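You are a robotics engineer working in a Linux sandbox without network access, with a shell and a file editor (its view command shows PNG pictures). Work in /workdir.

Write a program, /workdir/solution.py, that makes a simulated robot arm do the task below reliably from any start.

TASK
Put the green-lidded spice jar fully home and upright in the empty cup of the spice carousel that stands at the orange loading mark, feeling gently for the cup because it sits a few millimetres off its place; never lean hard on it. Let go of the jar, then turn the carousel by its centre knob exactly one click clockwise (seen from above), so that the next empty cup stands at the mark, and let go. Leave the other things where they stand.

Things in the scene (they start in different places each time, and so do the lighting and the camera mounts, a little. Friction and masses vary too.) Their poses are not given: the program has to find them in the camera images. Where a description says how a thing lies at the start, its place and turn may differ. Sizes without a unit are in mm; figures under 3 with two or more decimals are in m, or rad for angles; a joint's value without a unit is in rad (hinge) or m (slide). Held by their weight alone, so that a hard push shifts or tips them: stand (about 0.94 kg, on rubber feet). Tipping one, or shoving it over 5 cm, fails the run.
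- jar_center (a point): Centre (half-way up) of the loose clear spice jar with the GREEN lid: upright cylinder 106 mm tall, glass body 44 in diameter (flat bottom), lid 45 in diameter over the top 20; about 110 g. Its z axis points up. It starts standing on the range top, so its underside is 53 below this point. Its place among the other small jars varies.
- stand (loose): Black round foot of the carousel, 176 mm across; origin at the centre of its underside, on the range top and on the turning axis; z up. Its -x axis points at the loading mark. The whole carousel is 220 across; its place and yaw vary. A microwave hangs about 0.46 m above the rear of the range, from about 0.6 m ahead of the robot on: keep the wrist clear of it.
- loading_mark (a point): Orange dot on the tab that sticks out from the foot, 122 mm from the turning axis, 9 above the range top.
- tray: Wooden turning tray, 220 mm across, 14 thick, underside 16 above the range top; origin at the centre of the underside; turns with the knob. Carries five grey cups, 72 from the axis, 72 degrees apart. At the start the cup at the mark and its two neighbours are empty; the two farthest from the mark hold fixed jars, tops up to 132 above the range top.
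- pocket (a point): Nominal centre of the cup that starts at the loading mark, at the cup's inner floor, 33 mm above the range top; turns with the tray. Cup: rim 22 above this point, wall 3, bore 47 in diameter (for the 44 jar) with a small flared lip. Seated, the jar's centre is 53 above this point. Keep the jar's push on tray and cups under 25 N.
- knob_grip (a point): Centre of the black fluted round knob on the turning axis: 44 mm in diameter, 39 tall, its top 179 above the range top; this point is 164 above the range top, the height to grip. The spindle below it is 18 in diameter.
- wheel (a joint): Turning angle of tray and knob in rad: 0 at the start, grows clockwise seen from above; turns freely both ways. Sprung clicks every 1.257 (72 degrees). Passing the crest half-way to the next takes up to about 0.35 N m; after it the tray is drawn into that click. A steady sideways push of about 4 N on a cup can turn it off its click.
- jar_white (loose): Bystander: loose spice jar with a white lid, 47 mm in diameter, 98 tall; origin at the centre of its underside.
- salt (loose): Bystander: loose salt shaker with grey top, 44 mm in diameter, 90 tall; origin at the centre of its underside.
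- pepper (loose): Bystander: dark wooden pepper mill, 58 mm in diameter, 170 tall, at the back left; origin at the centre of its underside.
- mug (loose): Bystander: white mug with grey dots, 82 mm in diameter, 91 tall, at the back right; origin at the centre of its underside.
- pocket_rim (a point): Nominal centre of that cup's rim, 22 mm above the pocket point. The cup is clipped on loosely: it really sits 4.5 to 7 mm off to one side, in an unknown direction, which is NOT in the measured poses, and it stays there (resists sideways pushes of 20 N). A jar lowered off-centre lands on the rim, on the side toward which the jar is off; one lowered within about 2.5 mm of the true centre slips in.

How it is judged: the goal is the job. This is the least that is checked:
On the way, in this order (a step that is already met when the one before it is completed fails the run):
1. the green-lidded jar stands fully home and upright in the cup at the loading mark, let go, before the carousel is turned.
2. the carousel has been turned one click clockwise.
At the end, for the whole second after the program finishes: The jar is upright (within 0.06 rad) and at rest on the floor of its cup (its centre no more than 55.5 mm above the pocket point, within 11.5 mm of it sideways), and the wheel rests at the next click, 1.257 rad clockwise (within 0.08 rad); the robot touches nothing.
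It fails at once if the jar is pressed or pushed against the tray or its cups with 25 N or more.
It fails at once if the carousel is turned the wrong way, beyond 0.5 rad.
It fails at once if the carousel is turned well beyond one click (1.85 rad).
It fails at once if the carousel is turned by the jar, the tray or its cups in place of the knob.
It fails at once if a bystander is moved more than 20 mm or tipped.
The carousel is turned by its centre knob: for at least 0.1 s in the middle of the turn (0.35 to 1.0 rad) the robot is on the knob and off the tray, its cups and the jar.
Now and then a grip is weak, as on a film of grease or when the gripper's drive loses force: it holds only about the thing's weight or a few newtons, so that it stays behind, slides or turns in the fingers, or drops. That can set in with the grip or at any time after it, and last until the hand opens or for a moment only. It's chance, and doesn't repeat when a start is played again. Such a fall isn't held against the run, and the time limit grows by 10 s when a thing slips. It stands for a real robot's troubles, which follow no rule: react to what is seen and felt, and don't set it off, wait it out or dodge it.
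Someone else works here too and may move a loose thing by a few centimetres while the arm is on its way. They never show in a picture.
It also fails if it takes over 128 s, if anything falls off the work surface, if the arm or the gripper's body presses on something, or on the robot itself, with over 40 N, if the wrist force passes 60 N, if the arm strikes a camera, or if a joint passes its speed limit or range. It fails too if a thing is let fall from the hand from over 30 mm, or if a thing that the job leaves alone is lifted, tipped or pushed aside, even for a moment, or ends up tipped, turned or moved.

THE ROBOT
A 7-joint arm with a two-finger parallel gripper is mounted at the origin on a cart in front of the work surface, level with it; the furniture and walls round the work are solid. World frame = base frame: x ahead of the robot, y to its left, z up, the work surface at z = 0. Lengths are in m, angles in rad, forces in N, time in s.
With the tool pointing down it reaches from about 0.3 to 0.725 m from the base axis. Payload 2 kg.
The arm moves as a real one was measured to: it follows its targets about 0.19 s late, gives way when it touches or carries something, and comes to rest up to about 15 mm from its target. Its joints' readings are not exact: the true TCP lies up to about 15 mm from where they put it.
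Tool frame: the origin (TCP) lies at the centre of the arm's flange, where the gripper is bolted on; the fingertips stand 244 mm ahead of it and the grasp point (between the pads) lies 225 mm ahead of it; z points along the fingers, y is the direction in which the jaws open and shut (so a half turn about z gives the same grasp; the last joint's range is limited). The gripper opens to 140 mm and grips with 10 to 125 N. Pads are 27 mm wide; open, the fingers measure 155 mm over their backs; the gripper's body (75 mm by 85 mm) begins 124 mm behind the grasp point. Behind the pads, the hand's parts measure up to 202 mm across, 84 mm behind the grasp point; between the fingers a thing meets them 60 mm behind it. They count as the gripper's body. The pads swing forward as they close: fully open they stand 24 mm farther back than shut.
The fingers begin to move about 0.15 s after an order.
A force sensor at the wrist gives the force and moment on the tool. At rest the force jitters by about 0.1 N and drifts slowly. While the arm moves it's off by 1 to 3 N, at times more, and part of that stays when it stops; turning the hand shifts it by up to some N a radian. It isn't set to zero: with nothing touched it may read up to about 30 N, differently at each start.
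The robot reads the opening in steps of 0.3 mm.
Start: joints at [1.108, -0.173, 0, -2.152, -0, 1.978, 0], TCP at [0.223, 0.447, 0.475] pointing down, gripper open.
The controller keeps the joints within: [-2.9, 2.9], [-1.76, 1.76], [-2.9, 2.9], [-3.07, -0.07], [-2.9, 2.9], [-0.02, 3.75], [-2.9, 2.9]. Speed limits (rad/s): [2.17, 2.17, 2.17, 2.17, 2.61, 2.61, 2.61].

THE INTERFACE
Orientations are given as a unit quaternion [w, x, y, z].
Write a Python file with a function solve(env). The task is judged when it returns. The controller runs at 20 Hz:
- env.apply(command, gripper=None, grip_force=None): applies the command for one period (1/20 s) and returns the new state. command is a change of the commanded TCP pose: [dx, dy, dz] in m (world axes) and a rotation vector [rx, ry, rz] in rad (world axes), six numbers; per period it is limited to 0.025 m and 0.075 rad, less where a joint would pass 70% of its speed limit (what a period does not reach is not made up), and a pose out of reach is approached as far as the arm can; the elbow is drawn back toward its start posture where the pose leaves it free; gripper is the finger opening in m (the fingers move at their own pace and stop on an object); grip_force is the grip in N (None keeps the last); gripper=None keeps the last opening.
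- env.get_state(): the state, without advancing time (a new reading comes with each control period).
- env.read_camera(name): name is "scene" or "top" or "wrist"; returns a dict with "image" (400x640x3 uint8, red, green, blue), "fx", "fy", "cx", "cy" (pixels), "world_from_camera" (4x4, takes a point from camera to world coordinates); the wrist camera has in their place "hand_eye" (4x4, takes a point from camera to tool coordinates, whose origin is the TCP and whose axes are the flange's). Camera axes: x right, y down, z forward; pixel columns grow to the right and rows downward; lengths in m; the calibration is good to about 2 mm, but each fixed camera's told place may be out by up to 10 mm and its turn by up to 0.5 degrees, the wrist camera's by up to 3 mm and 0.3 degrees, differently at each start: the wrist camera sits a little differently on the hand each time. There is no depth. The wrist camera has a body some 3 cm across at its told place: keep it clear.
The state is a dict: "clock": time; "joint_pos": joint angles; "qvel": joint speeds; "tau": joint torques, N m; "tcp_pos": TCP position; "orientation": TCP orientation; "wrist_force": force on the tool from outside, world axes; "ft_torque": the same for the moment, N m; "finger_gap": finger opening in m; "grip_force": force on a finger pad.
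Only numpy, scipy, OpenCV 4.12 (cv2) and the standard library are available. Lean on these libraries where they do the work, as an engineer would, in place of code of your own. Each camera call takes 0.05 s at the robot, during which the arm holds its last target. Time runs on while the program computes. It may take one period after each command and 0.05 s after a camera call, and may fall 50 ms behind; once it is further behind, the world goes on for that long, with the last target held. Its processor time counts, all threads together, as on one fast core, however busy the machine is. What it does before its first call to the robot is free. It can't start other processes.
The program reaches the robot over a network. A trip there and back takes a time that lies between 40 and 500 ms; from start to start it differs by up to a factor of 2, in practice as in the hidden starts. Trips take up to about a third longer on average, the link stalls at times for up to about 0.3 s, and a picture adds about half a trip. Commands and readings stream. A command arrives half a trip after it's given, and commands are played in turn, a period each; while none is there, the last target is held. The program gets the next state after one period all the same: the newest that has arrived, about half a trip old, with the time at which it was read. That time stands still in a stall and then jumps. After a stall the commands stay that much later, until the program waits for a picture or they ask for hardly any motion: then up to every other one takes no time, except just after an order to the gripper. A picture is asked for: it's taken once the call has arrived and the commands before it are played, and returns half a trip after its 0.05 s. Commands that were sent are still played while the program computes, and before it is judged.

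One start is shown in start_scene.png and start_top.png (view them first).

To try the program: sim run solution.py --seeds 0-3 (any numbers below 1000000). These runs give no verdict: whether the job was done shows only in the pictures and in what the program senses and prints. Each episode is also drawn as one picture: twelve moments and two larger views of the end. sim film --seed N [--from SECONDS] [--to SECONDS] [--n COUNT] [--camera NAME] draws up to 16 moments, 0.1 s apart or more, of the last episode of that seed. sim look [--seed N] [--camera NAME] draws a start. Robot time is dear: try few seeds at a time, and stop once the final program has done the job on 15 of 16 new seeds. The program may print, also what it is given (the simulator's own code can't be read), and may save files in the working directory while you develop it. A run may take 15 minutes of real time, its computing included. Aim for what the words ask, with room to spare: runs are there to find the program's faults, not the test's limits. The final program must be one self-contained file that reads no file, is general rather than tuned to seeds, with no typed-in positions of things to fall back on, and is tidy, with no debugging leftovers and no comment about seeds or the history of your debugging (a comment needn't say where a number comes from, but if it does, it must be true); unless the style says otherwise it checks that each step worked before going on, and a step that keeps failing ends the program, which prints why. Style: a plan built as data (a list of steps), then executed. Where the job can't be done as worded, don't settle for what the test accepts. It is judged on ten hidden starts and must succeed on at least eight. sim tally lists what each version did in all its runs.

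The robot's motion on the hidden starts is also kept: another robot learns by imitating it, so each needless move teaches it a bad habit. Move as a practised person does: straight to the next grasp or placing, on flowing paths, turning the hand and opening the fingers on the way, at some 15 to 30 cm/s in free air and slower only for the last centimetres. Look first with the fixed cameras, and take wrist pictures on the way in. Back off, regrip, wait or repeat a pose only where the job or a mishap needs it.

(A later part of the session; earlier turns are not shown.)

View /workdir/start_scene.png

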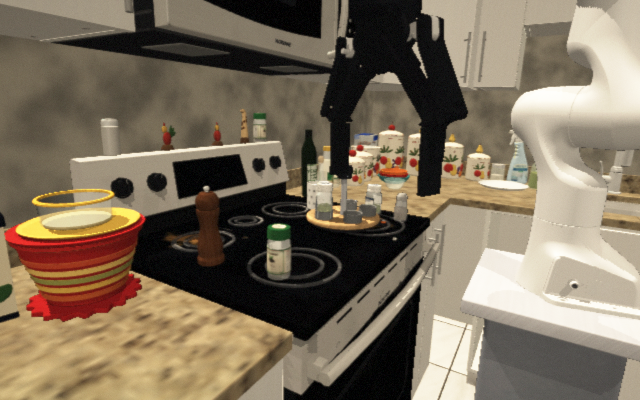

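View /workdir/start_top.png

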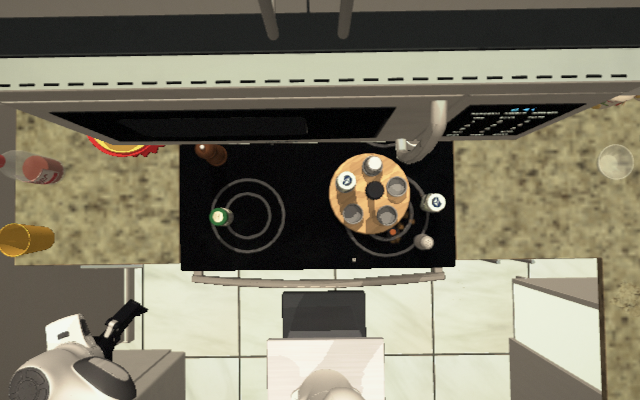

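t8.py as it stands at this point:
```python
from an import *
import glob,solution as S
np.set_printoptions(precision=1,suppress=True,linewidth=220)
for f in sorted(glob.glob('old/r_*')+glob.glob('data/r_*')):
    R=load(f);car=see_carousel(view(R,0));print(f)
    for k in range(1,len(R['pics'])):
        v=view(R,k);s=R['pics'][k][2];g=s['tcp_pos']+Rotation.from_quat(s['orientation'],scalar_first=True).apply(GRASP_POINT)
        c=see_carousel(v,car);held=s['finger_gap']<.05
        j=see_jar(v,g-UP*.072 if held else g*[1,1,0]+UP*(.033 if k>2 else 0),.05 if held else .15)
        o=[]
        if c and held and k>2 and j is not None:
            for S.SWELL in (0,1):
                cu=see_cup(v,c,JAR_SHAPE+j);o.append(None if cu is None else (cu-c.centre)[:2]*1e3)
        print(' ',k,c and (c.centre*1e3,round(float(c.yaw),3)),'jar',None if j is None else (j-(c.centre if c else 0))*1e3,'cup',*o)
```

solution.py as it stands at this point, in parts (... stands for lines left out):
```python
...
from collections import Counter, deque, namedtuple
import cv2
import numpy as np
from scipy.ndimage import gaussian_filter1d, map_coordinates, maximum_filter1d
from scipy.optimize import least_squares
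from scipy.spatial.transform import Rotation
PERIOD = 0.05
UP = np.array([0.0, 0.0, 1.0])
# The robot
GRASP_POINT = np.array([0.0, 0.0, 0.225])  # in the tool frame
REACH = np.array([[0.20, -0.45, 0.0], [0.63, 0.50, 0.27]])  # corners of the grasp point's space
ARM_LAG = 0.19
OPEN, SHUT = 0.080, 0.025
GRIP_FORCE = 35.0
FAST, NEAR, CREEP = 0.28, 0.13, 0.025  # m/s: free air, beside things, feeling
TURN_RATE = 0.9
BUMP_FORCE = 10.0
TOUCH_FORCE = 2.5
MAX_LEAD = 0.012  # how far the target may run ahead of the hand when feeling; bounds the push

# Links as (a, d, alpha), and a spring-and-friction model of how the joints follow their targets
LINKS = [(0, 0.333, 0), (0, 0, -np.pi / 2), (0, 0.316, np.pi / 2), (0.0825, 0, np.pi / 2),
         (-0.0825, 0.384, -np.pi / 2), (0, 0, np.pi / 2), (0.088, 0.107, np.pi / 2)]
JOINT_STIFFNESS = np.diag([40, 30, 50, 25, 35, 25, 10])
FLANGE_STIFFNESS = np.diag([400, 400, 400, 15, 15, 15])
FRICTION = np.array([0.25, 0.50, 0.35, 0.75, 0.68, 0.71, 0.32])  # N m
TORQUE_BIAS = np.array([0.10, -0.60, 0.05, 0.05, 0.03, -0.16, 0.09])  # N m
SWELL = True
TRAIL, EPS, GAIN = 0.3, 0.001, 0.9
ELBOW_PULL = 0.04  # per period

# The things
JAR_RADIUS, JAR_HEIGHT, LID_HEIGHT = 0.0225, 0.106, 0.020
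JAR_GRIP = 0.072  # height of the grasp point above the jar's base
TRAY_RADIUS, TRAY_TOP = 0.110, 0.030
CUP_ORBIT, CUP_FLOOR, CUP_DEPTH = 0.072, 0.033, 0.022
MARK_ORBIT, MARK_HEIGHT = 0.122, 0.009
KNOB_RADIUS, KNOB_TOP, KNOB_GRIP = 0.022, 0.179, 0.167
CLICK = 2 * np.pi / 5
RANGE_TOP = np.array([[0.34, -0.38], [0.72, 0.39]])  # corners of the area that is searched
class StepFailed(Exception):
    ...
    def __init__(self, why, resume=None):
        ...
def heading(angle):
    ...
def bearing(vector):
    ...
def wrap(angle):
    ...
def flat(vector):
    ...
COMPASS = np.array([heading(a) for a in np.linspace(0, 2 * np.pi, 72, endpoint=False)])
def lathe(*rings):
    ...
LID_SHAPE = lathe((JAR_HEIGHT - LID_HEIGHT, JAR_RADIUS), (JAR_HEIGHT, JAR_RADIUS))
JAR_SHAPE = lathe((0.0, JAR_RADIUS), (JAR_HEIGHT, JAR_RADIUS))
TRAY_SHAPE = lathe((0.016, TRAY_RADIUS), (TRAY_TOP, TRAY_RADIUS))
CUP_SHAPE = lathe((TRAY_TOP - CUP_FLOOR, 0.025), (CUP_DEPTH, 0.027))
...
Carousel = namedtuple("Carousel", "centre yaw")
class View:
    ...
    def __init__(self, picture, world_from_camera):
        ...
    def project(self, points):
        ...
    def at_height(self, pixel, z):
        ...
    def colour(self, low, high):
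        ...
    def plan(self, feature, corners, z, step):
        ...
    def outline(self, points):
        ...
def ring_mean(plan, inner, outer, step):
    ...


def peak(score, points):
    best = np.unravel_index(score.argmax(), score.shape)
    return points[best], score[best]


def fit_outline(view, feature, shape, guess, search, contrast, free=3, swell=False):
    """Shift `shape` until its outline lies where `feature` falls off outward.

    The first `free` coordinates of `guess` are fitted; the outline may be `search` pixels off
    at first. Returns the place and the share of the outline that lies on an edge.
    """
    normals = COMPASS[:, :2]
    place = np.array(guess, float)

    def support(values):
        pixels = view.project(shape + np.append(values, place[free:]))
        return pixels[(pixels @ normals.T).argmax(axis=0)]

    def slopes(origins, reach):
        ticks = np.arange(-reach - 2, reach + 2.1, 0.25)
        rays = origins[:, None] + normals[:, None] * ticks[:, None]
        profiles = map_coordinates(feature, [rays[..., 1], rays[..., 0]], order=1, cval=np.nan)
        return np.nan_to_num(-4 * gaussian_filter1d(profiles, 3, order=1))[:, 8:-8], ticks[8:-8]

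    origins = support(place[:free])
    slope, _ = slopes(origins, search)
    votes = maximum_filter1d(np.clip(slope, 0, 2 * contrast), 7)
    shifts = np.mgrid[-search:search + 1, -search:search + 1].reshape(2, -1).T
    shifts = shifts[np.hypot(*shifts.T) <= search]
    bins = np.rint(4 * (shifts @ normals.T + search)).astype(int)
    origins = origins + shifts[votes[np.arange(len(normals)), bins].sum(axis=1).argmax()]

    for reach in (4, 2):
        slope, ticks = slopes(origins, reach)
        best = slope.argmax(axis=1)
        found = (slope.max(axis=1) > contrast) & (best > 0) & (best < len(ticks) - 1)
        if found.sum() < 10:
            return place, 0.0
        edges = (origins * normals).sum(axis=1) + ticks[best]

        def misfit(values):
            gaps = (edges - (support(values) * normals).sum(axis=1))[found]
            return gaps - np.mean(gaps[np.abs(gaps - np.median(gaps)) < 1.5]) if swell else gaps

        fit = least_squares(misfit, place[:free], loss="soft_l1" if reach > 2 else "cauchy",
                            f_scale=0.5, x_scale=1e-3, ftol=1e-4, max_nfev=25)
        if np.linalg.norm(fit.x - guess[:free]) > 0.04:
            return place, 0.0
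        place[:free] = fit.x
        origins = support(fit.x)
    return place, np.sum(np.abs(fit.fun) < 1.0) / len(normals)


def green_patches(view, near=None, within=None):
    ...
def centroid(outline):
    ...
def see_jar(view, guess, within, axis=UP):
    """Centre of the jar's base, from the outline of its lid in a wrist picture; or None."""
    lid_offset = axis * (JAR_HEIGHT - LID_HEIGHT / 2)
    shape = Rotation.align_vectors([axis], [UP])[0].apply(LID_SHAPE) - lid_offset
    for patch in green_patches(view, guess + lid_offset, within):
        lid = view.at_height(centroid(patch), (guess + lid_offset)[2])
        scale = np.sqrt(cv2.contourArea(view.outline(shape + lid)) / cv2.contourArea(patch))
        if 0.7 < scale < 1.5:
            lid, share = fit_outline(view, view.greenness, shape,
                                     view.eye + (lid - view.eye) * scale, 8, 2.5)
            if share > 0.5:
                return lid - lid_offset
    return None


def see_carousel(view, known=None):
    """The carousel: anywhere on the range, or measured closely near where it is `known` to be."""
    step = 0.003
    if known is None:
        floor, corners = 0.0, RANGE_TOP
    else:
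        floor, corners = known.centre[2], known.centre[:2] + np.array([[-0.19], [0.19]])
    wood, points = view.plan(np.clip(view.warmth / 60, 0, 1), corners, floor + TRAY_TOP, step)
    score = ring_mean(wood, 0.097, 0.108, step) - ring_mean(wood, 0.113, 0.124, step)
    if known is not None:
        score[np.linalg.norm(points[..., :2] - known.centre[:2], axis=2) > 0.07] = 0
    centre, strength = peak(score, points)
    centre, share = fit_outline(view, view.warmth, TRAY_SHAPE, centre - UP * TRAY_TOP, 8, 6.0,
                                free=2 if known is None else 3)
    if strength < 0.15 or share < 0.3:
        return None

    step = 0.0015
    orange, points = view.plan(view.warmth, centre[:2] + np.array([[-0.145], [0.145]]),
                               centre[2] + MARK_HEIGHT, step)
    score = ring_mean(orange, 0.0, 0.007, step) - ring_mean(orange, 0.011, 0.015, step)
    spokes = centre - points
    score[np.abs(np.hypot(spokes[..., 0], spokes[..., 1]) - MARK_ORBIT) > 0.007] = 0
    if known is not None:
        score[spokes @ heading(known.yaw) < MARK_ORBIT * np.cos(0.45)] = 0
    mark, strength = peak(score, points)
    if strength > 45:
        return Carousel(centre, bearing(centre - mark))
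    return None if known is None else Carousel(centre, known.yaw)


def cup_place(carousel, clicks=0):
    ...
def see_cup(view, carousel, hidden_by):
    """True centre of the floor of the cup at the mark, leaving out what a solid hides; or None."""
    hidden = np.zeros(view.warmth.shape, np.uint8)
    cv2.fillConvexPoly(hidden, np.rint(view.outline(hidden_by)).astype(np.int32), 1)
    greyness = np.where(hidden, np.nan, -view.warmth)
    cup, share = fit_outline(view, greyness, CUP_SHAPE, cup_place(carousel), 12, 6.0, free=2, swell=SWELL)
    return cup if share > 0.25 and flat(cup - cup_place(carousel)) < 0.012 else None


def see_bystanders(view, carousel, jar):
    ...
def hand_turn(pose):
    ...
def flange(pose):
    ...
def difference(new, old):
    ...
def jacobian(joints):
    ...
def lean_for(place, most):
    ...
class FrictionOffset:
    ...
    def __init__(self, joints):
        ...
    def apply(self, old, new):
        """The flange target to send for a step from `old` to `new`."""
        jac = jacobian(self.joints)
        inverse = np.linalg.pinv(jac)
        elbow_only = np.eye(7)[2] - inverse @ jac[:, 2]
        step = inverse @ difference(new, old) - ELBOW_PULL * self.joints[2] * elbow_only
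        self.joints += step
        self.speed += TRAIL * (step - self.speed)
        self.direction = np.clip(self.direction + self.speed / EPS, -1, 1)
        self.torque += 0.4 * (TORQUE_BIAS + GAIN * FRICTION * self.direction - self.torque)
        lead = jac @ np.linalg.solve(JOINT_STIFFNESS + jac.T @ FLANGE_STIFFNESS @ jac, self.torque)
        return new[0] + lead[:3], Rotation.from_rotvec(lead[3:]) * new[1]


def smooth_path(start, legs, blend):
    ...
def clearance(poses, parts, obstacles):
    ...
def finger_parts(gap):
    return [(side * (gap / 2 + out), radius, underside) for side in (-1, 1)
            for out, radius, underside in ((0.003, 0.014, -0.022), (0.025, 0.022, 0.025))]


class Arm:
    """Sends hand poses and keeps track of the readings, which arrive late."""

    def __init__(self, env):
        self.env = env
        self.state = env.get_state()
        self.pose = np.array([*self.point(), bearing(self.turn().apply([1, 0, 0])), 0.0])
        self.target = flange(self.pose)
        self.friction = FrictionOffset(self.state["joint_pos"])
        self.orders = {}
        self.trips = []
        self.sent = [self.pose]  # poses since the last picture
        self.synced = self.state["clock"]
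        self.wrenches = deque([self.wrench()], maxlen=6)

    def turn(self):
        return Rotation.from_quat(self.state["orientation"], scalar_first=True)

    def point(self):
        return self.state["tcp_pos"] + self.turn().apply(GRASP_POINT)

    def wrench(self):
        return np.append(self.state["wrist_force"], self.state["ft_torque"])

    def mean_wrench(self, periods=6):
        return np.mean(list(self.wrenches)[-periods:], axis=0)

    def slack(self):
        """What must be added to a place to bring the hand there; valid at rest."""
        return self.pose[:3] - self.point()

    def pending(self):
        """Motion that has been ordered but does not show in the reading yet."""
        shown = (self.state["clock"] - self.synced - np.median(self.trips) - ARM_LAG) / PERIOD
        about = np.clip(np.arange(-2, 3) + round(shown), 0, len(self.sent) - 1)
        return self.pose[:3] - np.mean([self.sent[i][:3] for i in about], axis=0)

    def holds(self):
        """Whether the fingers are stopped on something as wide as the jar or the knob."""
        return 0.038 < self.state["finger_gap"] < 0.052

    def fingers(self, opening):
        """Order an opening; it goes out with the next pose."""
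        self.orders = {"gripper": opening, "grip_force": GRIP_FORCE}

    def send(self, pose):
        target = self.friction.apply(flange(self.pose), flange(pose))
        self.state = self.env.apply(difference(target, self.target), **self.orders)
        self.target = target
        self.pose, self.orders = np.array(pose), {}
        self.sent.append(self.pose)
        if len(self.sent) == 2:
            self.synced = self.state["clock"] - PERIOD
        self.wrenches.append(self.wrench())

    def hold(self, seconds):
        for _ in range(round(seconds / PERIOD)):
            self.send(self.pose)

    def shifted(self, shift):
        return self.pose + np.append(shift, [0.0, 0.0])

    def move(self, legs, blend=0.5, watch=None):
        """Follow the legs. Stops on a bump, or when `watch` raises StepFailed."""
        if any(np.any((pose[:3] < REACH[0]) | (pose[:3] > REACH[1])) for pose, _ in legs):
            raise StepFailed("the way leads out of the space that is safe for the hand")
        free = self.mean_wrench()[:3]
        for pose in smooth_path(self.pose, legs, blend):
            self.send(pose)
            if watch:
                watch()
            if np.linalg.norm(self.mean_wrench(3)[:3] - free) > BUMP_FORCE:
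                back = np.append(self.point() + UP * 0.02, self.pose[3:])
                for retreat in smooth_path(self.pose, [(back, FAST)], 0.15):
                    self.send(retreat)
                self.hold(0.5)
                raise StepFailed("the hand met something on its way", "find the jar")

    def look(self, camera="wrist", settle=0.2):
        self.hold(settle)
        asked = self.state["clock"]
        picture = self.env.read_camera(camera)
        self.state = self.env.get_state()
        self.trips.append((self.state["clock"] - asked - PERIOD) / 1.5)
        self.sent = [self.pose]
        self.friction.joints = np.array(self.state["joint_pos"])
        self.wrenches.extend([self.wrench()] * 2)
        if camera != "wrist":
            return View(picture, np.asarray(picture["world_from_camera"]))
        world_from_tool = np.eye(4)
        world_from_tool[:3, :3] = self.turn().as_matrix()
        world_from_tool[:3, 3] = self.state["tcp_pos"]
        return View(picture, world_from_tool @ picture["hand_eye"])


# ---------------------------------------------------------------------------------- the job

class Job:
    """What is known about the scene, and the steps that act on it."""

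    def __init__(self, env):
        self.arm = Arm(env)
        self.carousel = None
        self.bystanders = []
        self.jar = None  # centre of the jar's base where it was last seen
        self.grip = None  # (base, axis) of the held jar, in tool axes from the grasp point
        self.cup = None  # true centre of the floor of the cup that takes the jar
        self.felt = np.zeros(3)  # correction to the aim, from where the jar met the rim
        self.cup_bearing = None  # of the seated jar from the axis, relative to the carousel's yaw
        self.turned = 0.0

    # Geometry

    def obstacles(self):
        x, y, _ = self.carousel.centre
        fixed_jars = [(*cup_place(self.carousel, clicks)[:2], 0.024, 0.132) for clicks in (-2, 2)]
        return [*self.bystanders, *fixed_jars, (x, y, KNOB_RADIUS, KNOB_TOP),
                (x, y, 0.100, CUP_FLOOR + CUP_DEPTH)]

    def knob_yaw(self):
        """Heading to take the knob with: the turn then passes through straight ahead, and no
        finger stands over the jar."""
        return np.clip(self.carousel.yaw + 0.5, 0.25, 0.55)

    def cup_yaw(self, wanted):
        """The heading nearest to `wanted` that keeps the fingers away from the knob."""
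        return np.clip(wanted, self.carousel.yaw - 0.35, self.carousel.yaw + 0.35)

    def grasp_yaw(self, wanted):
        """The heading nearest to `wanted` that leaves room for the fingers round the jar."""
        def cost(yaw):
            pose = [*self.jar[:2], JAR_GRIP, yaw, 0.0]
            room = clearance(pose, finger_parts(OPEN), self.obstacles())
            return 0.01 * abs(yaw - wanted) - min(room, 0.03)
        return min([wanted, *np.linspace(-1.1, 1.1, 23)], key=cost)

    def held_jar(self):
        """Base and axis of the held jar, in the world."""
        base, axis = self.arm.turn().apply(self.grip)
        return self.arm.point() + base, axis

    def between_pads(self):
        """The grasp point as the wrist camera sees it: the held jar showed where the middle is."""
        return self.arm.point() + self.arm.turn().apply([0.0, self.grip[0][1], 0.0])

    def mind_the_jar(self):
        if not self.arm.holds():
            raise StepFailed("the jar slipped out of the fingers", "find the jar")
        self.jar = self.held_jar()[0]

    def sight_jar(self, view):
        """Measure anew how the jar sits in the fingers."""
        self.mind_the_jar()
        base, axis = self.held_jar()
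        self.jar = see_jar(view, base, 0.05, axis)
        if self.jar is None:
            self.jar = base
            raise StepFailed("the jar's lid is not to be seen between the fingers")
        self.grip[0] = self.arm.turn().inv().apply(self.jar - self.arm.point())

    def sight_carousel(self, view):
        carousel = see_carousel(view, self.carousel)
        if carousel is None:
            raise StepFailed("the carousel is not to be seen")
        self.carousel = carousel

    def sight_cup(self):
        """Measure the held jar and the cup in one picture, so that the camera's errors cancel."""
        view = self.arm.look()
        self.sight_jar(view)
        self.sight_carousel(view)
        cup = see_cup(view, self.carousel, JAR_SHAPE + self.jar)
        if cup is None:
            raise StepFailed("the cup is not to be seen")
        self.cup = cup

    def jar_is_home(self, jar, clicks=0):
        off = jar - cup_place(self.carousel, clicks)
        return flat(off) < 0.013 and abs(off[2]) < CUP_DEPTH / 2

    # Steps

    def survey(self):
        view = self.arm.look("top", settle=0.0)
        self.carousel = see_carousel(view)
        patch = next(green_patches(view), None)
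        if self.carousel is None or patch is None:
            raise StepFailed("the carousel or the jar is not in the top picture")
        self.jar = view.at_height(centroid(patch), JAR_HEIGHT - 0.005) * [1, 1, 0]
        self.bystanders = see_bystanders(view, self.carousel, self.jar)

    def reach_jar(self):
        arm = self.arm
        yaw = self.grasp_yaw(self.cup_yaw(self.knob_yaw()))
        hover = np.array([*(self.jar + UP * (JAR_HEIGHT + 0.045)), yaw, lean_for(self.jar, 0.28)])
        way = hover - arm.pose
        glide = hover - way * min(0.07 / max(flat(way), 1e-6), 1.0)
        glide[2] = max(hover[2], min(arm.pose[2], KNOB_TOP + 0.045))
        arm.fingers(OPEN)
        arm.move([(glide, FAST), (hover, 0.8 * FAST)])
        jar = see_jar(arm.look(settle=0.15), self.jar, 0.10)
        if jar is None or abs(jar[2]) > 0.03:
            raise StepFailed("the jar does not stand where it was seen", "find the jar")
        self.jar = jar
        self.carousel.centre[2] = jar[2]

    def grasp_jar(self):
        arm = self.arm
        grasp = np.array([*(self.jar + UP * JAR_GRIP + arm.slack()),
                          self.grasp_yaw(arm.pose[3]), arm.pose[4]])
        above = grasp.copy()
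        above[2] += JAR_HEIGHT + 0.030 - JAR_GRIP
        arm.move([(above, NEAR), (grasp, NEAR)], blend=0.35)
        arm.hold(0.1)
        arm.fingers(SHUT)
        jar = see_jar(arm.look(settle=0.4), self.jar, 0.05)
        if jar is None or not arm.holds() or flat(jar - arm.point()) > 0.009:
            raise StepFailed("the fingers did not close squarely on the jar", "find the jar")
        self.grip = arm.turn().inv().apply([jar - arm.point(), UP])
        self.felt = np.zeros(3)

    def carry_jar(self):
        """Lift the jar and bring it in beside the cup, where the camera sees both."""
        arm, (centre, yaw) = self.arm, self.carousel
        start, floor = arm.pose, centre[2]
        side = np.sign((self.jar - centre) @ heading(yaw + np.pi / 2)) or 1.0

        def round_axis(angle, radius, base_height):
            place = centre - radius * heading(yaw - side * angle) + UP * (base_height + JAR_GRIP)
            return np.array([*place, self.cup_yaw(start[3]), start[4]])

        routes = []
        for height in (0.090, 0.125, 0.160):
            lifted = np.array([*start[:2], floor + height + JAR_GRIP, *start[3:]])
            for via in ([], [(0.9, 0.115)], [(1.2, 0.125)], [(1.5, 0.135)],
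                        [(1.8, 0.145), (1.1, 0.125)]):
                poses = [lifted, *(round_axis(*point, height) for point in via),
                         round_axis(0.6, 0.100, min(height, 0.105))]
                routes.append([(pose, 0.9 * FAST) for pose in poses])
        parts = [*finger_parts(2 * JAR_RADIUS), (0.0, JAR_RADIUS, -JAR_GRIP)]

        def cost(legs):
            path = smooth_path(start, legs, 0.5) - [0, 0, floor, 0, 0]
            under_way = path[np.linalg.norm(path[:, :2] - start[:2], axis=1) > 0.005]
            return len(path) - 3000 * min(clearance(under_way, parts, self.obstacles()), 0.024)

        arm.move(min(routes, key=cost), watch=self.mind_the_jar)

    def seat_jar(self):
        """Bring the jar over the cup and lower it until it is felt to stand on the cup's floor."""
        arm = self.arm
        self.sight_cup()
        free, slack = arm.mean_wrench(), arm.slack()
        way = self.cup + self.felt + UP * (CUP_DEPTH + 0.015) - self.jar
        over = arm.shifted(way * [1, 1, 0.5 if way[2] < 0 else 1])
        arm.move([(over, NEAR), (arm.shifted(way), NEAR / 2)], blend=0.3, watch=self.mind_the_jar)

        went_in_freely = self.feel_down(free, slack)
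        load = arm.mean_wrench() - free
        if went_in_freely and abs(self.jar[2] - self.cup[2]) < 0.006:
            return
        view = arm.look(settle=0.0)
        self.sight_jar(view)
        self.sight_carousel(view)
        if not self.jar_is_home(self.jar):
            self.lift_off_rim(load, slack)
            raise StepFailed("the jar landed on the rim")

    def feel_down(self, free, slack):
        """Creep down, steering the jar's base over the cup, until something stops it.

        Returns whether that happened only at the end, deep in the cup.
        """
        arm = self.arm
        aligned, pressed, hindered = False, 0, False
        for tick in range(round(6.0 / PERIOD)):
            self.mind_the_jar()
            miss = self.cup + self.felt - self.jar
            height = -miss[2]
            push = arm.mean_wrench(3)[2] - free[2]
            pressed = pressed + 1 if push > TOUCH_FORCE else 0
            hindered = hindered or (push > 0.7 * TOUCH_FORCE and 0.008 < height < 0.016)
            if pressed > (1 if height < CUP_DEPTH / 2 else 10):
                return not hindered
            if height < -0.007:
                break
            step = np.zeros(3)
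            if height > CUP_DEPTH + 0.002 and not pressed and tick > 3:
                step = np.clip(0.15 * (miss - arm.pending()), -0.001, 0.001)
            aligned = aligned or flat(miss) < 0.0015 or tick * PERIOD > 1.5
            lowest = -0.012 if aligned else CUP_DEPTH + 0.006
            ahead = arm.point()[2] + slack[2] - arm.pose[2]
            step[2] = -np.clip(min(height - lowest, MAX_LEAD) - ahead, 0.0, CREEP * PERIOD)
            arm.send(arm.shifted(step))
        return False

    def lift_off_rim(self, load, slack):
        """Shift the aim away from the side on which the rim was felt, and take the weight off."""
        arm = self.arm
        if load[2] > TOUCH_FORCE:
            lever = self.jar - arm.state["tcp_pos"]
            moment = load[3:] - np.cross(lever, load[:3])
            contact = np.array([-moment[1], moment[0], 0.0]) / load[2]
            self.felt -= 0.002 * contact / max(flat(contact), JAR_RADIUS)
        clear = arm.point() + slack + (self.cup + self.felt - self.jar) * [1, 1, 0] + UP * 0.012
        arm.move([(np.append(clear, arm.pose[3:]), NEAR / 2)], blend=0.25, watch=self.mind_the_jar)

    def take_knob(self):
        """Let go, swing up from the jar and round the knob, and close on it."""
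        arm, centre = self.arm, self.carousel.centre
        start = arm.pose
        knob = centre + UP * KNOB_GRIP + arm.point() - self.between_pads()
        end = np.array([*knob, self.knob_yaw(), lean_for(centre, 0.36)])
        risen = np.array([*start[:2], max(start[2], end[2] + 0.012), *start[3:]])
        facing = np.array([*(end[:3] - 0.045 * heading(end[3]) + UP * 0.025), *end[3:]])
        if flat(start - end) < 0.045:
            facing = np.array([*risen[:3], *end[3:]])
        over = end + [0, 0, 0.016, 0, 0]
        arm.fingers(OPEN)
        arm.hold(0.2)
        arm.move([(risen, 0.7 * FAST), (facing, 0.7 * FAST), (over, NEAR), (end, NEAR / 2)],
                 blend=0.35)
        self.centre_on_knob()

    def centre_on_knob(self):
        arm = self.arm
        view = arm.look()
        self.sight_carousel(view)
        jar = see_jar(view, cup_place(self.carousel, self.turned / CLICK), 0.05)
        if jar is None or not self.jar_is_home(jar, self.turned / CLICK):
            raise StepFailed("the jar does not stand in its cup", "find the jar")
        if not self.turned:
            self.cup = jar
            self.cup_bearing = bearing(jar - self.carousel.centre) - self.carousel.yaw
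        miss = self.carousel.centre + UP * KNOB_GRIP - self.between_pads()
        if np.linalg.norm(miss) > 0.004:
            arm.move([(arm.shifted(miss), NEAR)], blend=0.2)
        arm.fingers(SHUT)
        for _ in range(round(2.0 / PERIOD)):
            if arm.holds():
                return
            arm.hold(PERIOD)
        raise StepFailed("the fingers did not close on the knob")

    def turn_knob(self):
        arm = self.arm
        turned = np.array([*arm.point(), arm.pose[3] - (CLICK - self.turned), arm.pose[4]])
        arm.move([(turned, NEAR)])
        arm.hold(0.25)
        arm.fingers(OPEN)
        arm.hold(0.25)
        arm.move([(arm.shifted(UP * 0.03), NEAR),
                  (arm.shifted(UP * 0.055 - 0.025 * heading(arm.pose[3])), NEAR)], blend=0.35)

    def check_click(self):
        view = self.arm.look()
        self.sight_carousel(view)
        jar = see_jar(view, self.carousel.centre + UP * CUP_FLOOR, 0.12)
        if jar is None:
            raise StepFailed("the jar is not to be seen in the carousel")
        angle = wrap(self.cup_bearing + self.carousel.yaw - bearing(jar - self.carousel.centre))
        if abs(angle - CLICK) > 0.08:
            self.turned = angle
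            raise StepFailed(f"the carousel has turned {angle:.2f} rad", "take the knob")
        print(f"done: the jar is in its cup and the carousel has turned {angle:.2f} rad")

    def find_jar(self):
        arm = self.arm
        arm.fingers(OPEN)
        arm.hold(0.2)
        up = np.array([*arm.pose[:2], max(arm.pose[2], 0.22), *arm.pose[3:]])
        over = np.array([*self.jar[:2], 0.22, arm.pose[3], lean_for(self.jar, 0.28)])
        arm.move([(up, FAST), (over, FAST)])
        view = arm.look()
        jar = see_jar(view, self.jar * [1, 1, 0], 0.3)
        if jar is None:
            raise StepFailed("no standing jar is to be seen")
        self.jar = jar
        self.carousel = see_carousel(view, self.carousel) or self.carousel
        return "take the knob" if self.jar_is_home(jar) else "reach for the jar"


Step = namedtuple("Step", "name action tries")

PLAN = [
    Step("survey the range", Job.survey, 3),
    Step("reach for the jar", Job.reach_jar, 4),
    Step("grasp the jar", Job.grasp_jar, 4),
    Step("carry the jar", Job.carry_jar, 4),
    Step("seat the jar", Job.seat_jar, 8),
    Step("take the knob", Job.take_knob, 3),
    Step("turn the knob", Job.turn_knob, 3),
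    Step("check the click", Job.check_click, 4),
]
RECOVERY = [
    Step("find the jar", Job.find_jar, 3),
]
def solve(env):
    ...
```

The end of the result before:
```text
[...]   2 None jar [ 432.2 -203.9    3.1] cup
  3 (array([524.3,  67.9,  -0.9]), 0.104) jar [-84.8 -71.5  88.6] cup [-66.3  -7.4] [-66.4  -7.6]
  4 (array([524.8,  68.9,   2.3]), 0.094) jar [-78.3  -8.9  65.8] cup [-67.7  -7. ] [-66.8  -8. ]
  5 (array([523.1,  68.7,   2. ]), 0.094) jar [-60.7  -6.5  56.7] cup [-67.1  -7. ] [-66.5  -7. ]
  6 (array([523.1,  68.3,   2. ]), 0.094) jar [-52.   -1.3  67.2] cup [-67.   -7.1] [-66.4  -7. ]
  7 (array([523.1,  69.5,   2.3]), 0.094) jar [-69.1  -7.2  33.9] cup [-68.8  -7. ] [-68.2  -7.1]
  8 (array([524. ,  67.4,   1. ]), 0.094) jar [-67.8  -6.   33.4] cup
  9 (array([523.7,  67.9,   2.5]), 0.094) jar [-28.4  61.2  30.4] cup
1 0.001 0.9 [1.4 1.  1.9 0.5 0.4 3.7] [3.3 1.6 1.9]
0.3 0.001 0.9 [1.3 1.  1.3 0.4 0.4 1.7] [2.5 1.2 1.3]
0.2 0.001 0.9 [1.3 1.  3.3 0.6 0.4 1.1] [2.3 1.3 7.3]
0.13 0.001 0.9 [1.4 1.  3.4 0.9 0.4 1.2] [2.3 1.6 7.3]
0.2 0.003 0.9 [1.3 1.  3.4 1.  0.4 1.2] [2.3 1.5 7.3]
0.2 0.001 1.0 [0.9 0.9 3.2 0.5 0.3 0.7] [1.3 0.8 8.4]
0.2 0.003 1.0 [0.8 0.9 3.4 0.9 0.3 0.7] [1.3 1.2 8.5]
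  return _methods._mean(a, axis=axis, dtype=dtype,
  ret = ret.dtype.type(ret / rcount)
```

```bash
cd /workdir; python3 - <<'E'
s=open('solution.py').read()
def rep(a,b):
    global s
    assert s.count(a)==1,(s.count(a),a)
    s=s.replace(a,b)
def between(a,b,new):
    global s
    i=s.index(a);j=s.index(b,i);s=s[:i]+new+s[j:]
rep("SWELL = True\nTRAIL, EPS, GAIN = 0.3, 0.001, 0.9\n","")
rep("TRAIL *","0.3 *");rep("/ EPS","/ 0.001");rep("GAIN * FRICTION","FRICTION")
rep(", swell=SWELL","");rep(", swell=False","")
between("\n        def misfit(values):","        if np.linalg.norm(fit.x",'''        fit = least_squares(lambda v: (edges - (support(v) * normals).sum(axis=1))[found],
                            place[:free], loss="soft_l1" if reach > 2 else "cauchy",
                            f_scale=0.5, x_scale=1e-3, ftol=1e-3, max_nfev=15)
''')
between("    for patch in green_patches(view, guess + lid_offset","def see_carousel",'''    fits = [(None, 0.5)]
    for patch in green_patches(view, guess + lid_offset, within):
        lid = view.at_height(centroid(patch), (guess + lid_offset)[2])
        scale = np.sqrt(cv2.contourArea(view.outline(shape + lid)) / cv2.contourArea(patch))
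        for depth in (1.0, scale) if 0.7 < scale < 1.5 else ():
            place, share = fit_outline(view, view.greenness, shape,
                                       view.eye + (lid - view.eye) * depth, 8, 2.0)
            if share > 0.85:
                return place - lid_offset
            fits.append((place - lid_offset, share))
    return max(fits, key=lambda fit: fit[1])[0]


''')
rep("round_axis(0.6, 0.100, min(height, 0.105))","round_axis(0.72, 0.096, min(height, 0.105))")
rep("[(0.9, 0.115)]","[(1.0, 0.115)]");rep("[(1.2, 0.125)]","[(1.25, 0.125)]")
rep("TURN_RATE = 0.9","TURN_RATE = 1.05")
between("    def seat_jar(self):","        went_in_freely = ",'''    def aim_jar(self):
        """Bring the jar to just above the cup."""
        arm = self.arm
        self.sight_cup()
        way = self.cup + UP * (CUP_DEPTH + 0.012) - self.jar
        over = arm.shifted(way * [0.9, 0.9, 0.6 if way[2] < 0 else 1])
        arm.move([(over, NEAR), (arm.shifted(way), NEAR / 2)], blend=0.3, watch=self.mind_the_jar)

    def seat_jar(self):
        """Lower the jar until it is felt to stand on the cup's floor."""
        arm = self.arm
        self.sight_cup()
        free, slack = arm.mean_wrench(2), arm.slack()
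''')
rep("""    Step("seat the jar",""","""    Step("aim at the cup", Job.aim_jar, 3),
    Step("seat the jar",""")
between("            step = np.zeros(3)\n","            arm.send(arm.shifted(step))",'''            step = np.zeros(3)
            if height > CUP_DEPTH + 0.001 and not pressed:
                step = np.clip(0.25 * (miss - arm.pending()), -0.002, 0.002)
            aligned = aligned or flat(miss) < 0.002 or tick * PERIOD > 2.0
            lowest = -0.014 if aligned else CUP_DEPTH + 0.005
            ahead = arm.point()[2] + slack[2] - arm.pose[2]
            speed = CREEP if height - ahead > -0.002 else CREEP / 3
            step[2] = -np.clip(min(height - lowest, MAX_LEAD) - ahead, 0.0, speed * PERIOD)
''')
rep("MAX_LEAD = 0.012","MAX_LEAD = 0.013")
open('solution.py','w').write(s)
E
sed -i 's/for S.SWELL in (0,1):/for _ in (0,):/' t8.py; time python3 t8.py | cut -c1-120
```

```text
data/r_2728724336562.pkl
  1 (array([532.9,  82. ,  -8.7]), -0.304) jar [-90.7 232.2  12. ] cup
  2 None jar [440.4 314.6   2.2] cup
  3 (array([529.3,  91.8,  -0.6]), -0.262) jar [-76.8  75.1  86.6] cup [-73.7  23.7]
  4 (array([528.1,  89. ,  -1. ]), -0.262) jar [-73.7  24.7  31.3] cup
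  5 (array([531.1,  89.8,  -0.5]), -0.262) jar [-1.5 76.3 31.2] cup
data/r_2736368423112.pkl
  1 (array([511.2, -40.3,  -5.3]), 0.553) jar [  31.2 -214.9   10.4] cup
  2 None jar [ 543.4 -257.3    3.3] cup
  3 (array([512.6, -42.4,  -0.9]), 0.533) jar [-59.  -67.3  93.8] cup [-66.5 -31. ]
  4 (array([513.3, -42.9,  -0.8]), 0.527) jar [-66.1 -29.2  33.6] cup
  5 (array([512. , -44. ,  -1.7]), 0.533) jar [-66.5 -29.5  32.7] cup
  6 (array([514.1, -44.5,   0. ]), 0.533) jar [-66.6 -29.4  32. ] cup
  7 (array([514. , -44.5,   0.1]), 0.533) jar [-66.4 -29.3  31.8] cup
data/r_2739607849204.pkl
  1 (array([538.9, 107.7, -16.1]), -0.136) jar [-138.9 -301.1   18.5] cup
  2 None jar [ 398.9 -196.8    4.1] cup
  3 (array([533.7,  95.6,   4. ]), -0.15) jar [-105.7  -43.8   84.4] cup [-68.7  11.3]
  4 (array([532.5,  95.9,   2.7]), -0.15) jar [-68.4  12.8  30.3] cup
  5 (array([535.3,  96.4,   3.7]), -0.15) jar [-9.9 66.6 26.8] cup
data/r_2774957398717.pkl
  1 None jar [ 514.8 -249.6    3. ] cup
  2 None jar [ 512.6 -249.4    1.7] cup
  3 (array([502.9, 120.1,   0.9]), -0.496) jar [-116.9   -2.3   88.9] cup [-60.6  32.5]
  4 (array([501.4, 122.6,  -1.3]), -0.513) jar [-53.   32.8  57.7] cup [-59.7  33.1]
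  5 (array([501.5, 121.9,  -0.1]), -0.507) jar [-61.2  28.8  66.4] cup [-60.1  32.7]
  6 (array([501.6, 121.5,  -1.8]), -0.496) jar [-60.4  33.1  32. ] cup
  7 (array([502.4, 119.5,  -1.5]), -0.513) jar [11.4 65.7 30.2] cup
old/r_2142586217005.pkl
  1 (array([528. ,  66.3,   2.3]), -0.61) jar [ -2.  211.7   5.3] cup
  2 None jar [523.4 280.6   4.5] cup
  3 (array([526.2,  68.4,   2.9]), -0.567) jar [-51.5  98.8  85.5] cup [-60.4  33.2]
  4 (array([525.7,  67.9,   2.7]), -0.567) jar [-58.2  33.4  67.9] cup [-60.   32.9]
  5 (array([525.1,  68. ,   2.4]), -0.567) jar [-61.8  34.1  33.1] cup [-61.8  33.2]
  6 (array([525.9,  65.7,   2. ]), -0.584) jar [-60.3  34.6  28.8] cup
  7 (array([524.9,  63.8,   1.4]), -0.584) jar [12.9 66.3 30.4] cup
old/r_2175585037164.pkl
  1 None jar [ 572.7 -210.6    4. ] cup
  2 None jar [ 570.1 -210.1    2.4] cup
  3 (array([518.2,  -1.8,   2.5]), -0.485) jar [-102.5   -4.5   87.5] cup [-68.4  38.7]
  4 (array([519.1,  -0.4,   0.6]), -0.485) jar [-83.5  37.2  69.7] cup [-68.2  38.8]
  5 (array([517.7,  -0.1,   1.1]), -0.496) jar [-59.9  39.4  56.6] cup [-68.3  38.6]
  6 (array([518.7,   0.1,   2.2]), -0.496) jar [-51.7  41.5  66.9] cup [-68.1  38.4]
  7 (array([518. ,   0.4,   1.4]), -0.48) jar [-70.7  37.4  33.3] cup [-70.4  37.3]
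  8 (array([517.3,  -2.5,  -0.4]), -0.485) jar [-69.5  38.8  33.2] cup
  9 (array([517.7,  -5. ,   0.8]), -0.496) jar [15.3 75.  29.7] cup
old/r_2215945668906.pkl
  1 (array([524.2,  67.4,  -4.1]), 0.116) jar [ -91.3 -267.8    7.1] cup
  2 None jar [ 432.  -203.8    3.2] cup
  3 (array([524.3,  67.9,  -0.9]), 0.104) jar [-84.7 -71.5  88.5] cup [-66.3  -7.4]
  4 (array([524.8,  68.9,   2.3]), 0.094) jar [-78.2  -8.9  65.8] cup [-67.6  -6.9]
  5 (array([523.1,  68.7,   2. ]), 0.094) jar [-60.7  -6.5  56.7] cup [-67.1  -7. ]
  6 (array([523.1,  68.3,   2. ]), 0.094) jar [-51.9  -1.4  67.1] cup [-67.   -7.1]
  7 (array([523.1,  69.5,   2.3]), 0.094) jar [-69.1  -7.2  33.8] cup [-68.8  -7. ]
  8 (array([524. ,  67.4,   1. ]), 0.094) jar [-67.9  -5.9  33.3] cup
  9 (array([523.7,  67.9,   2.5]), 0.094) jar [-28.4  61.3  30.6] cup

real	0m12.446s
user	0m9.671s
sys	0m1.181s
```

```bash
cd /workdir; mv data/r_* old/; cat solution.py wrap.txt > dev.py; time sim run dev.py --seeds 1,4,7,8,9,10,11,12 > out1.txt; sed 's/ cup \[[^]]*\] car/ car/; s/ grip None//' out1.txt | grep -v "survey\|drawn\|printed" | cut -c1-200
```

```text
seed 1: ran (22.5 s, 0.05 s of it while the program computed)
  peaks (forces smoothed over 0.04 s; joint_speed as a share of its limit): {'wrist_N': 12.17, 'joint_speed': 0.56}
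      [0.4-4.5] reach for the jar: jar [543.0, -255.4, 4.8] cup None car ([496.2, -18.8, 4.8], 0.53) pt [531.6, -228.2, 150.6]
      [4.5-6.6] grasp the jar: jar [543.0, -255.4, 4.8] cup None car ([496.2, -18.8, 4.8], 0.53) pt [542.7, -255.0, 75.5] grip [-21.0, 2.9, 69.0]
      [6.6-8.1] carry the jar: jar [512.4, -184.8, 92.5] cup None car ([496.2, -18.8, 4.8], 0.53) pt [512.7, -182.3, 164.7] grip [-21.0, 2.9, 69.0]
        sight: cup [446.6 -74.1  32.2] jar-cup [ 21.  -35.9  58.3] offset 6.8
      [8.1-9.7] aim at the cup: jar [462.8, -105.9, 84.9] car ([512.8, -42.9, -0.8], 0.53) pt [461.7, -103.4, 159.6] grip [-20.5, 3.1, 71.9]
        sight: cup [447.1 -73.2  34.3] jar-cup [-1.5 -4.9 29.5] offset 7.6
      [9.7-14.1] seat the jar: jar [449.7, -71.0, 35.8] car ([513.7, -41.7, 1.3], 0.54) pt [447.3, -68.4, 111.2] grip [-20.2, 3.2, 72.7]
      [14.1-17.2] take the knob: jar [449.7, -71.0, 35.8] car ([513.3, -43.0, -1.0], 0.53) pt [510.3, -37.3, 168.2] grip [-20.2, 3.2, 72.7]
      [17.2-20.2] turn the knob: jar [449.7, -71.0, 35.8] car ([513.3, -43.0, -1.0], 0.53) pt [510.3, -38.6, 180.8] grip [-20.2, 3.2, 72.7]
    done: the jar is in its cup and the carousel has turned 1.25 rad
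      [20.2-21.0] check the click: jar [449.7, -71.0, 35.8] car ([508.3, -43.9, -0.8], 0.54) pt [491.1, -23.3, 223.6] grip [-20.2, 3.2, 72.7]
      trip 0.36
       data/r_3209841413426.pkl
seed 4: ran (23.72 s, 0.1 s of it while the program computed)
  peaks (forces smoothed over 0.04 s; joint_speed as a share of its limit): {'wrist_N': 6.62, 'joint_speed': 0.54}
      [0.5-4.6] reach for the jar: jar [514.7, -249.4, 3.1] cup None car ([484.3, 128.1, 3.1], -0.52) pt [502.7, -234.4, 151.5]
      [4.6-6.8] grasp the jar: jar [514.7, -249.4, 3.1] cup None car ([484.3, 128.1, 3.1], -0.52) pt [513.7, -248.4, 73.6] grip [-15.5, 1.0, 70.2]
      [6.8-9.2] carry the jar: jar [417.3, 33.5, 88.9] cup None car ([484.3, 128.1, 3.1], -0.52) pt [419.5, 34.6, 160.7] grip [-15.5, 1.0, 70.2]
        sight: cup [442.1 152.4  33. ] jar-cup [-53.4 -45.8  55.4] offset 3.5
      [9.2-11.0] aim at the cup: jar [408.7, 119.8, 88.7] car ([502.6, 120.3, -0.0], -0.5) pt [408.1, 121.4, 162.4] grip [-15.0, 1.3, 72.2]
        sight: cup [442.4 154.9  32.7] jar-cup [-1.2 -3.8 35.7] offset 3.8
      [11.0-14.9] seat the jar: jar [439.1, 156.8, 34.5] car ([502.8, 122.7, -0.3], -0.51) pt [440.6, 157.9, 107.2] grip [-15.4, 1.1, 71.0]
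      [14.9-18.3] take the knob: jar [439.1, 156.8, 34.5] car ([501.6, 121.3, -1.9], -0.5) pt [502.6, 122.6, 165.9] grip [-15.4, 1.1, 71.0]
      [18.3-21.3] turn the knob: jar [439.1, 156.8, 34.5] car ([501.6, 121.3, -1.9], -0.5) pt [502.5, 120.2, 176.6] grip [-15.4, 1.1, 71.0]
    done: the jar is in its cup and the carousel has turned 1.23 rad
      [21.3-22.1] check the click: jar [439.1, 156.8, 34.5] car ([502.6, 119.3, -1.5], -0.51) pt [490.8, 142.2, 222.8] grip [-15.4, 1.1, 71.0]
      trip 0.39
       data/r_3199420779762.pkl
seed 7: ran (27.32 s, 0.11 s of it while the program computed)
  peaks (forces smoothed over 0.04 s; joint_speed as a share of its limit): {'wrist_N': 5.93, 'joint_speed': 0.51}
      [0.4-4.5] reach for the jar: jar [490.1, -242.3, 4.8] cup None car ([500.0, 140.6, 4.8], -0.33) pt [489.4, -232.8, 151.2]
      [4.5-6.6] grasp the jar: jar [490.1, -242.3, 4.8] cup None car ([500.0, 140.6, 4.8], -0.33) pt [488.8, -241.2, 75.5] grip [-14.6, 1.9, 70.9]
      [6.6-8.8] carry the jar: jar [429.3, 24.1, 91.0] cup None car ([500.0, 140.6, 4.8], -0.33) pt [432.0, 25.8, 163.3] grip [-14.6, 1.9, 70.9]
        sight: cup [444.3 155.4  36.4] jar-cup [-35.3 -53.8  56.3] offset 4.9
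      [8.8-10.6] aim at the cup: jar [420.9, 119.5, 90.9] car ([508.5, 135.2, 3.4], -0.33) pt [422.4, 121.4, 163.0] grip [-14.6, 2.0, 70.7]
        sight: cup [444.9 158.2  35.4] jar-cup [-1.8 -4.8 35. ] offset 4.8
      [10.6-14.9] seat the jar: jar [450.5, 160.1, 58.7] car ([507.6, 138.4, 1.7], -0.33) pt [451.7, 161.5, 130.6] grip [-14.7, 1.9, 70.3]
    14.9 s, seat the jar: the jar landed on the rim
        sight: cup [443.8 158.9  35.9] jar-cup [ 0.5 -0.6 34.5] offset 4.5
      [14.9-18.6] seat the jar: jar [441.4, 160.5, 36.8] car ([508.0, 138.1, 2.9], -0.33) pt [443.8, 162.2, 108.8] grip [-14.7, 1.9, 70.5]
      [18.6-22.0] take the knob: jar [441.4, 160.5, 36.8] car ([508.0, 137.9, 1.3], -0.33) pt [507.9, 139.2, 169.1] grip [-14.7, 1.9, 70.5]
      [22.0-25.0] turn the knob: jar [441.4, 160.5, 36.8] car ([508.0, 137.9, 1.3], -0.33) pt [508.0, 136.7, 182.2] grip [-14.7, 1.9, 70.5]
    done: the jar is in its cup and the carousel has turned 1.21 rad
      [25.0-25.8] check the click: jar [441.4, 160.5, 36.8] car ([508.9, 135.3, 1.5], -0.34) pt [495.9, 158.8, 225.9] grip [-14.7, 1.9, 70.5]
      trip 0.37
       data/r_3230617525314.pkl
seed 8: ran (29.96 s, 0.1 s of it while the program computed)
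  peaks (forces smoothed over 0.04 s; joint_speed as a share of its limit): {'wrist_N': 16.07, 'joint_speed': 0.55}; upsets: ['jar was moved 16 mm at 3.8 s']
      [0.4-4.5] reach for the jar: jar [416.7, -235.5, 3.7] cup None car ([506.5, 133.4, 3.7], 0.35) pt [402.5, -241.6, 151.6]
      [4.5-6.6] grasp the jar: jar [416.7, -235.5, 3.7] cup None car ([506.5, 133.4, 3.7], 0.35) pt [415.8, -235.2, 74.8] grip [-14.2, 1.7, 69.8]
      [6.6-8.7] carry the jar: jar [447.9, -14.5, 113.0] cup None car ([506.5, 133.4, 3.7], 0.35) pt [449.7, -12.6, 184.3] grip [-14.2, 1.7, 69.8]
        sight: cup [449.7 100.8  32.1] jar-cup [  6.5 -53.7  76.8] offset 6.1
      [8.7-10.5] aim at the cup: jar [453.1, 82.2, 90.9] car ([518.8, 130.9, -0.9], 0.34) pt [454.9, 83.9, 161.3] grip [-14.4, 1.6, 69.0]
        sight: cup [448.1 103.1  35.2] jar-cup [ 2.7 -4.3 28.2] offset 5.8
      [10.5-14.1] seat the jar: jar [446.7, 103.8, 35.7] car ([517.9, 132.7, 2.2], 0.34) pt [447.7, 105.7, 108.3] grip [-13.8, 1.8, 71.3]
      [14.1-17.6] take the knob: jar [446.7, 103.8, 35.7] car ([517.9, 132.8, 0.3], 0.34) pt [517.3, 134.9, 169.1] grip [-13.8, 1.8, 71.3]
      [17.6-18.3] turn the knob: jar [446.7, 103.8, 35.7] car ([517.9, 132.8, 0.3], 0.34) pt [516.3, 136.2, 169.7] grip [-13.8, 1.8, 71.3]
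    18.3 s, turn the knob: the hand met something on its way
      [18.3-19.9] find the jar: jar [446.7, 103.8, 35.7] car ([517.9, 132.8, 0.3], 0.34) pt [502.5, 129.8, 209.5] grip [-13.8, 1.8, 71.3]
    19.9 s, find the jar: the hand met something on its way
      [19.9-21.8] find the jar: jar [448.7, 101.0, 29.7] car ([517.7, 130.7, 1.1], 0.34) pt [446.2, 104.9, 220.8] grip [-13.8, 1.8, 71.3]
      [21.8-24.7] take the knob: jar [448.7, 101.0, 29.7] car ([517.8, 132.5, 0.2], 0.34) pt [515.7, 136.0, 169.0] grip [-13.8, 1.8, 71.3]
      [24.7-27.7] turn the knob: jar [448.7, 101.0, 29.7] car ([517.8, 132.5, 0.2], 0.34) pt [515.8, 133.6, 175.8] grip [-13.8, 1.8, 71.3]
    done: the jar is in its cup and the carousel has turned 1.22 rad
      [27.7-28.5] check the click: jar [448.7, 101.0, 29.7] car ([518.8, 132.9, 2.1], 0.33) pt [499.9, 150.6, 227.4] grip [-13.8, 1.8, 71.3]
      trip 0.34
       data/r_3251417740786.pkl
seed 9: ran (20.93 s, 0.05 s of it while the program computed)
  peaks (forces smoothed over 0.04 s; joint_speed as a share of its limit): {'wrist_N': 8.64, 'joint_speed': 0.69}; upsets: ['jar was moved 22 mm at 3.3 s']
      [0.3-3.9] reach for the jar: jar [395.6, -193.3, 3.5] cup None car ([559.1, 7.1, 3.5], 0.33) pt [418.6, -169.5, 148.4]
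      [3.9-6.0] grasp the jar: jar [395.6, -193.3, 3.5] cup None car ([559.1, 7.1, 3.5], 0.33) pt [397.4, -194.1, 78.0] grip [-16.6, 0.1, 73.7]
      [6.0-7.6] carry the jar: jar [458.5, -120.5, 117.4] cup None car ([559.1, 7.1, 3.5], 0.33) pt [461.2, -120.1, 192.9] grip [-16.6, 0.1, 73.7]
        sight: cup [481.7 -25.9  30.9] jar-cup [ 25.4 -49.4  71.9] offset 8.0
      [7.6-9.2] aim at the cup: jar [491.5, -40.4, 81.1] car ([557.6, -4.2, -2.1], 0.33) pt [495.5, -40.2, 156.3] grip [-16.6, 0.0, 73.4]
        sight: cup [481.  -24.3  33.6] jar-cup [ 0.  -4.5 30.4] offset 8.8
      [9.2-12.5] seat the jar: jar [479.8, -23.4, 36.0] car ([557.8, -3.1, 0.6], 0.33) pt [483.1, -23.3, 111.8] grip [-16.5, 0.1, 74.0]
      [12.5-15.8] take the knob: jar [479.8, -23.4, 36.0] car ([555.8, -4.6, 0.2], 0.32) pt [557.5, -2.5, 167.7] grip [-16.5, 0.1, 74.0]
      [15.8-18.8] turn the knob: jar [479.8, -23.4, 36.0] car ([555.8, -4.6, 0.2], 0.32) pt [558.3, -4.7, 183.7] grip [-16.5, 0.1, 74.0]
    done: the jar is in its cup and the carousel has turned 1.23 rad
      [18.8-19.5] check the click: jar [479.8, -23.4, 36.0] car ([556.3, -2.9, -0.9], 0.33) pt [538.8, 11.4, 223.5] grip [-16.5, 0.1, 74.0]
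      trip 0.28
       data/r_3363875136207.pkl
seed 10: ran (19.9 s, 0.05 s of it while the program computed)
  peaks (forces smoothed over 0.04 s; joint_speed as a share of its limit): {'wrist_N': 7.73, 'joint_speed': 0.67}
      [0.3-2.8] reach for the jar: jar [396.3, 229.5, 1.5] cup None car ([545.5, -56.5, 1.5], -0.42) pt [386.1, 234.2, 149.6]
      [2.8-4.7] grasp the jar: jar [396.3, 229.5, 1.5] cup None car ([545.5, -56.5, 1.5], -0.42) pt [396.5, 229.5, 74.3] grip [-14.7, 2.8, 70.8]
      [4.7-6.5] carry the jar: jar [453.6, 116.3, 118.3] cup None car ([545.5, -56.5, 1.5], -0.42) pt [455.7, 118.7, 190.6] grip [-14.7, 2.8, 70.8]
        sight: cup [491.6 -43.   33.8] jar-cup [10.1 70.  70.1] offset 4.1
      [6.5-8.4] aim at the cup: jar [494.5, -27.4, 85.7] car ([558.0, -68.7, 0.8], -0.43) pt [496.3, -24.4, 158.7] grip [-14.4, 3.0, 71.6]
        sight: cup [490.  -44.8  34.5] jar-cup [ 1.5  3.2 32.2] offset 3.6
      [8.4-11.7] seat the jar: jar [487.7, -44.6, 34.0] car ([556.5, -70.3, 1.5], -0.41) pt [489.5, -41.5, 107.8] grip [-14.2, 3.1, 72.5]
      [11.7-14.8] take the knob: jar [487.7, -44.6, 34.0] car ([557.0, -71.9, 0.6], -0.43) pt [557.2, -66.5, 169.1] grip [-14.2, 3.1, 72.5]
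      [14.8-17.8] turn the knob: jar [487.7, -44.6, 34.0] car ([557.0, -71.9, 0.6], -0.43) pt [557.6, -68.1, 188.1] grip [-14.2, 3.1, 72.5]
    done: the jar is in its cup and the carousel has turned 1.21 rad
      [17.8-18.5] check the click: jar [487.7, -44.6, 34.0] car ([554.3, -72.7, 0.8], -0.43) pt [547.4, -47.3, 228.2] grip [-14.2, 3.1, 72.5]
      trip 0.28
       data/r_3350124299764.pkl
seed 11: ran (21.99 s, 0.05 s of it while the program computed)
  peaks (forces smoothed over 0.04 s; joint_speed as a share of its limit): {'wrist_N': 6.12, 'joint_speed': 0.51}
      [0.3-4.0] reach for the jar: jar [422.9, -192.2, 4.4] cup None car ([477.5, 54.9, 4.4], -0.56) pt [403.0, -185.5, 151.0]
      [4.0-6.0] grasp the jar: jar [422.9, -192.2, 4.4] cup None car ([477.5, 54.9, 4.4], -0.56) pt [421.4, -190.4, 75.3] grip [-14.2, 0.2, 71.9]
      [6.0-7.9] carry the jar: jar [391.3, -7.9, 108.6] cup None car ([477.5, 54.9, 4.4], -0.56) pt [393.0, -8.4, 181.8] grip [-14.2, 0.2, 71.9]
        sight: cup [436.3  82.7  34.5] jar-cup [-55.6 -43.8  70.3] offset 7.9
      [7.9-9.6] aim at the cup: jar [423.3, 71.2, 89.0] car ([503.1, 49.1, 1.5], -0.57) pt [423.3, 70.8, 162.6] grip [-14.1, 0.1, 72.2]
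        sight: cup [436.6  85.   34.4] jar-cup [-0.9 -3.7 33.6] offset 8.0
      [9.6-12.8] seat the jar: jar [434.9, 86.2, 34.4] car ([503.4, 51.5, 1.4], -0.57) pt [435.8, 85.9, 108.7] grip [-14.0, 0.1, 73.0]
      [12.8-16.8] take the knob: jar [434.9, 86.2, 34.4] car ([501.4, 51.9, -0.9], -0.57) pt [501.3, 52.0, 165.7] grip [-14.0, 0.1, 73.0]
      [16.8-19.9] turn the knob: jar [434.9, 86.2, 34.4] car ([501.4, 51.9, -0.9], -0.57) pt [501.4, 49.9, 182.0] grip [-14.0, 0.1, 73.0]
    done: the jar is in its cup and the carousel has turned 1.24 rad
      [19.9-20.6] check the click: jar [434.9, 86.2, 34.4] car ([503.5, 49.0, 0.5], -0.57) pt [489.9, 71.8, 223.1] grip [-14.0, 0.1, 73.0]
      trip 0.26
       data/r_3382983022491.pkl
seed 12: ran (21.96 s, 0.14 s of it while the program computed)
  peaks (forces smoothed over 0.04 s; joint_speed as a share of its limit): {'wrist_N': 6.56, 'joint_speed': 0.54}
      [0.2-4.4] reach for the jar: jar [428.2, -328.8, 4.2] cup None car ([513.9, 94.1, 4.2], -0.39) pt [425.6, -306.7, 150.7]
      [4.4-6.3] grasp the jar: jar [428.2, -328.8, 4.2] cup None car ([513.9, 94.1, 4.2], -0.39) pt [427.8, -327.9, 75.1] grip [-15.1, 1.0, 69.0]
      [6.3-9.0] carry the jar: jar [421.1, 14.9, 115.3] cup None car ([513.9, 94.1, 4.2], -0.39) pt [424.3, 15.7, 185.9] grip [-15.1, 1.0, 69.0]
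        sight: cup [459.3 110.   35.4] jar-cup [-41.5 -49.   74.5] offset 6.0
      [9.0-10.7] aim at the cup: jar [451.3, 99.1, 89.6] car ([522.1, 78.2, 2.4], -0.39) pt [453.6, 100.0, 159.6] grip [-15.2, 1.1, 68.3]
        sight: cup [459.3 113.5  36.1] jar-cup [ 1.5 -4.6 32. ] offset 5.7
      [10.7-13.8] seat the jar: jar [456.9, 115.8, 37.7] car ([522.3, 81.9, 3.1], -0.39) pt [459.7, 116.7, 108.6] grip [-14.9, 1.3, 69.4]
      [13.8-16.9] take the knob: jar [456.9, 115.8, 37.7] car ([521.0, 80.7, 1.9], -0.39) pt [522.1, 82.1, 169.3] grip [-14.9, 1.3, 69.4]
      [16.9-19.9] turn the knob: jar [456.9, 115.8, 37.7] car ([521.0, 80.7, 1.9], -0.39) pt [521.6, 82.6, 197.2] grip [-14.9, 1.3, 69.4]
    done: the jar is in its cup and the carousel has turned 1.23 rad
      [19.9-20.6] check the click: jar [456.9, 115.8, 37.7] car ([522.2, 80.9, 2.0], -0.39) pt [510.6, 101.5, 226.6] grip [-14.9, 1.3, 69.4]
      trip 0.24
       data/r_3407353004353.pkl
8 run

real	7m1.143s
user	0m0.092s
sys	0m0.032s
```

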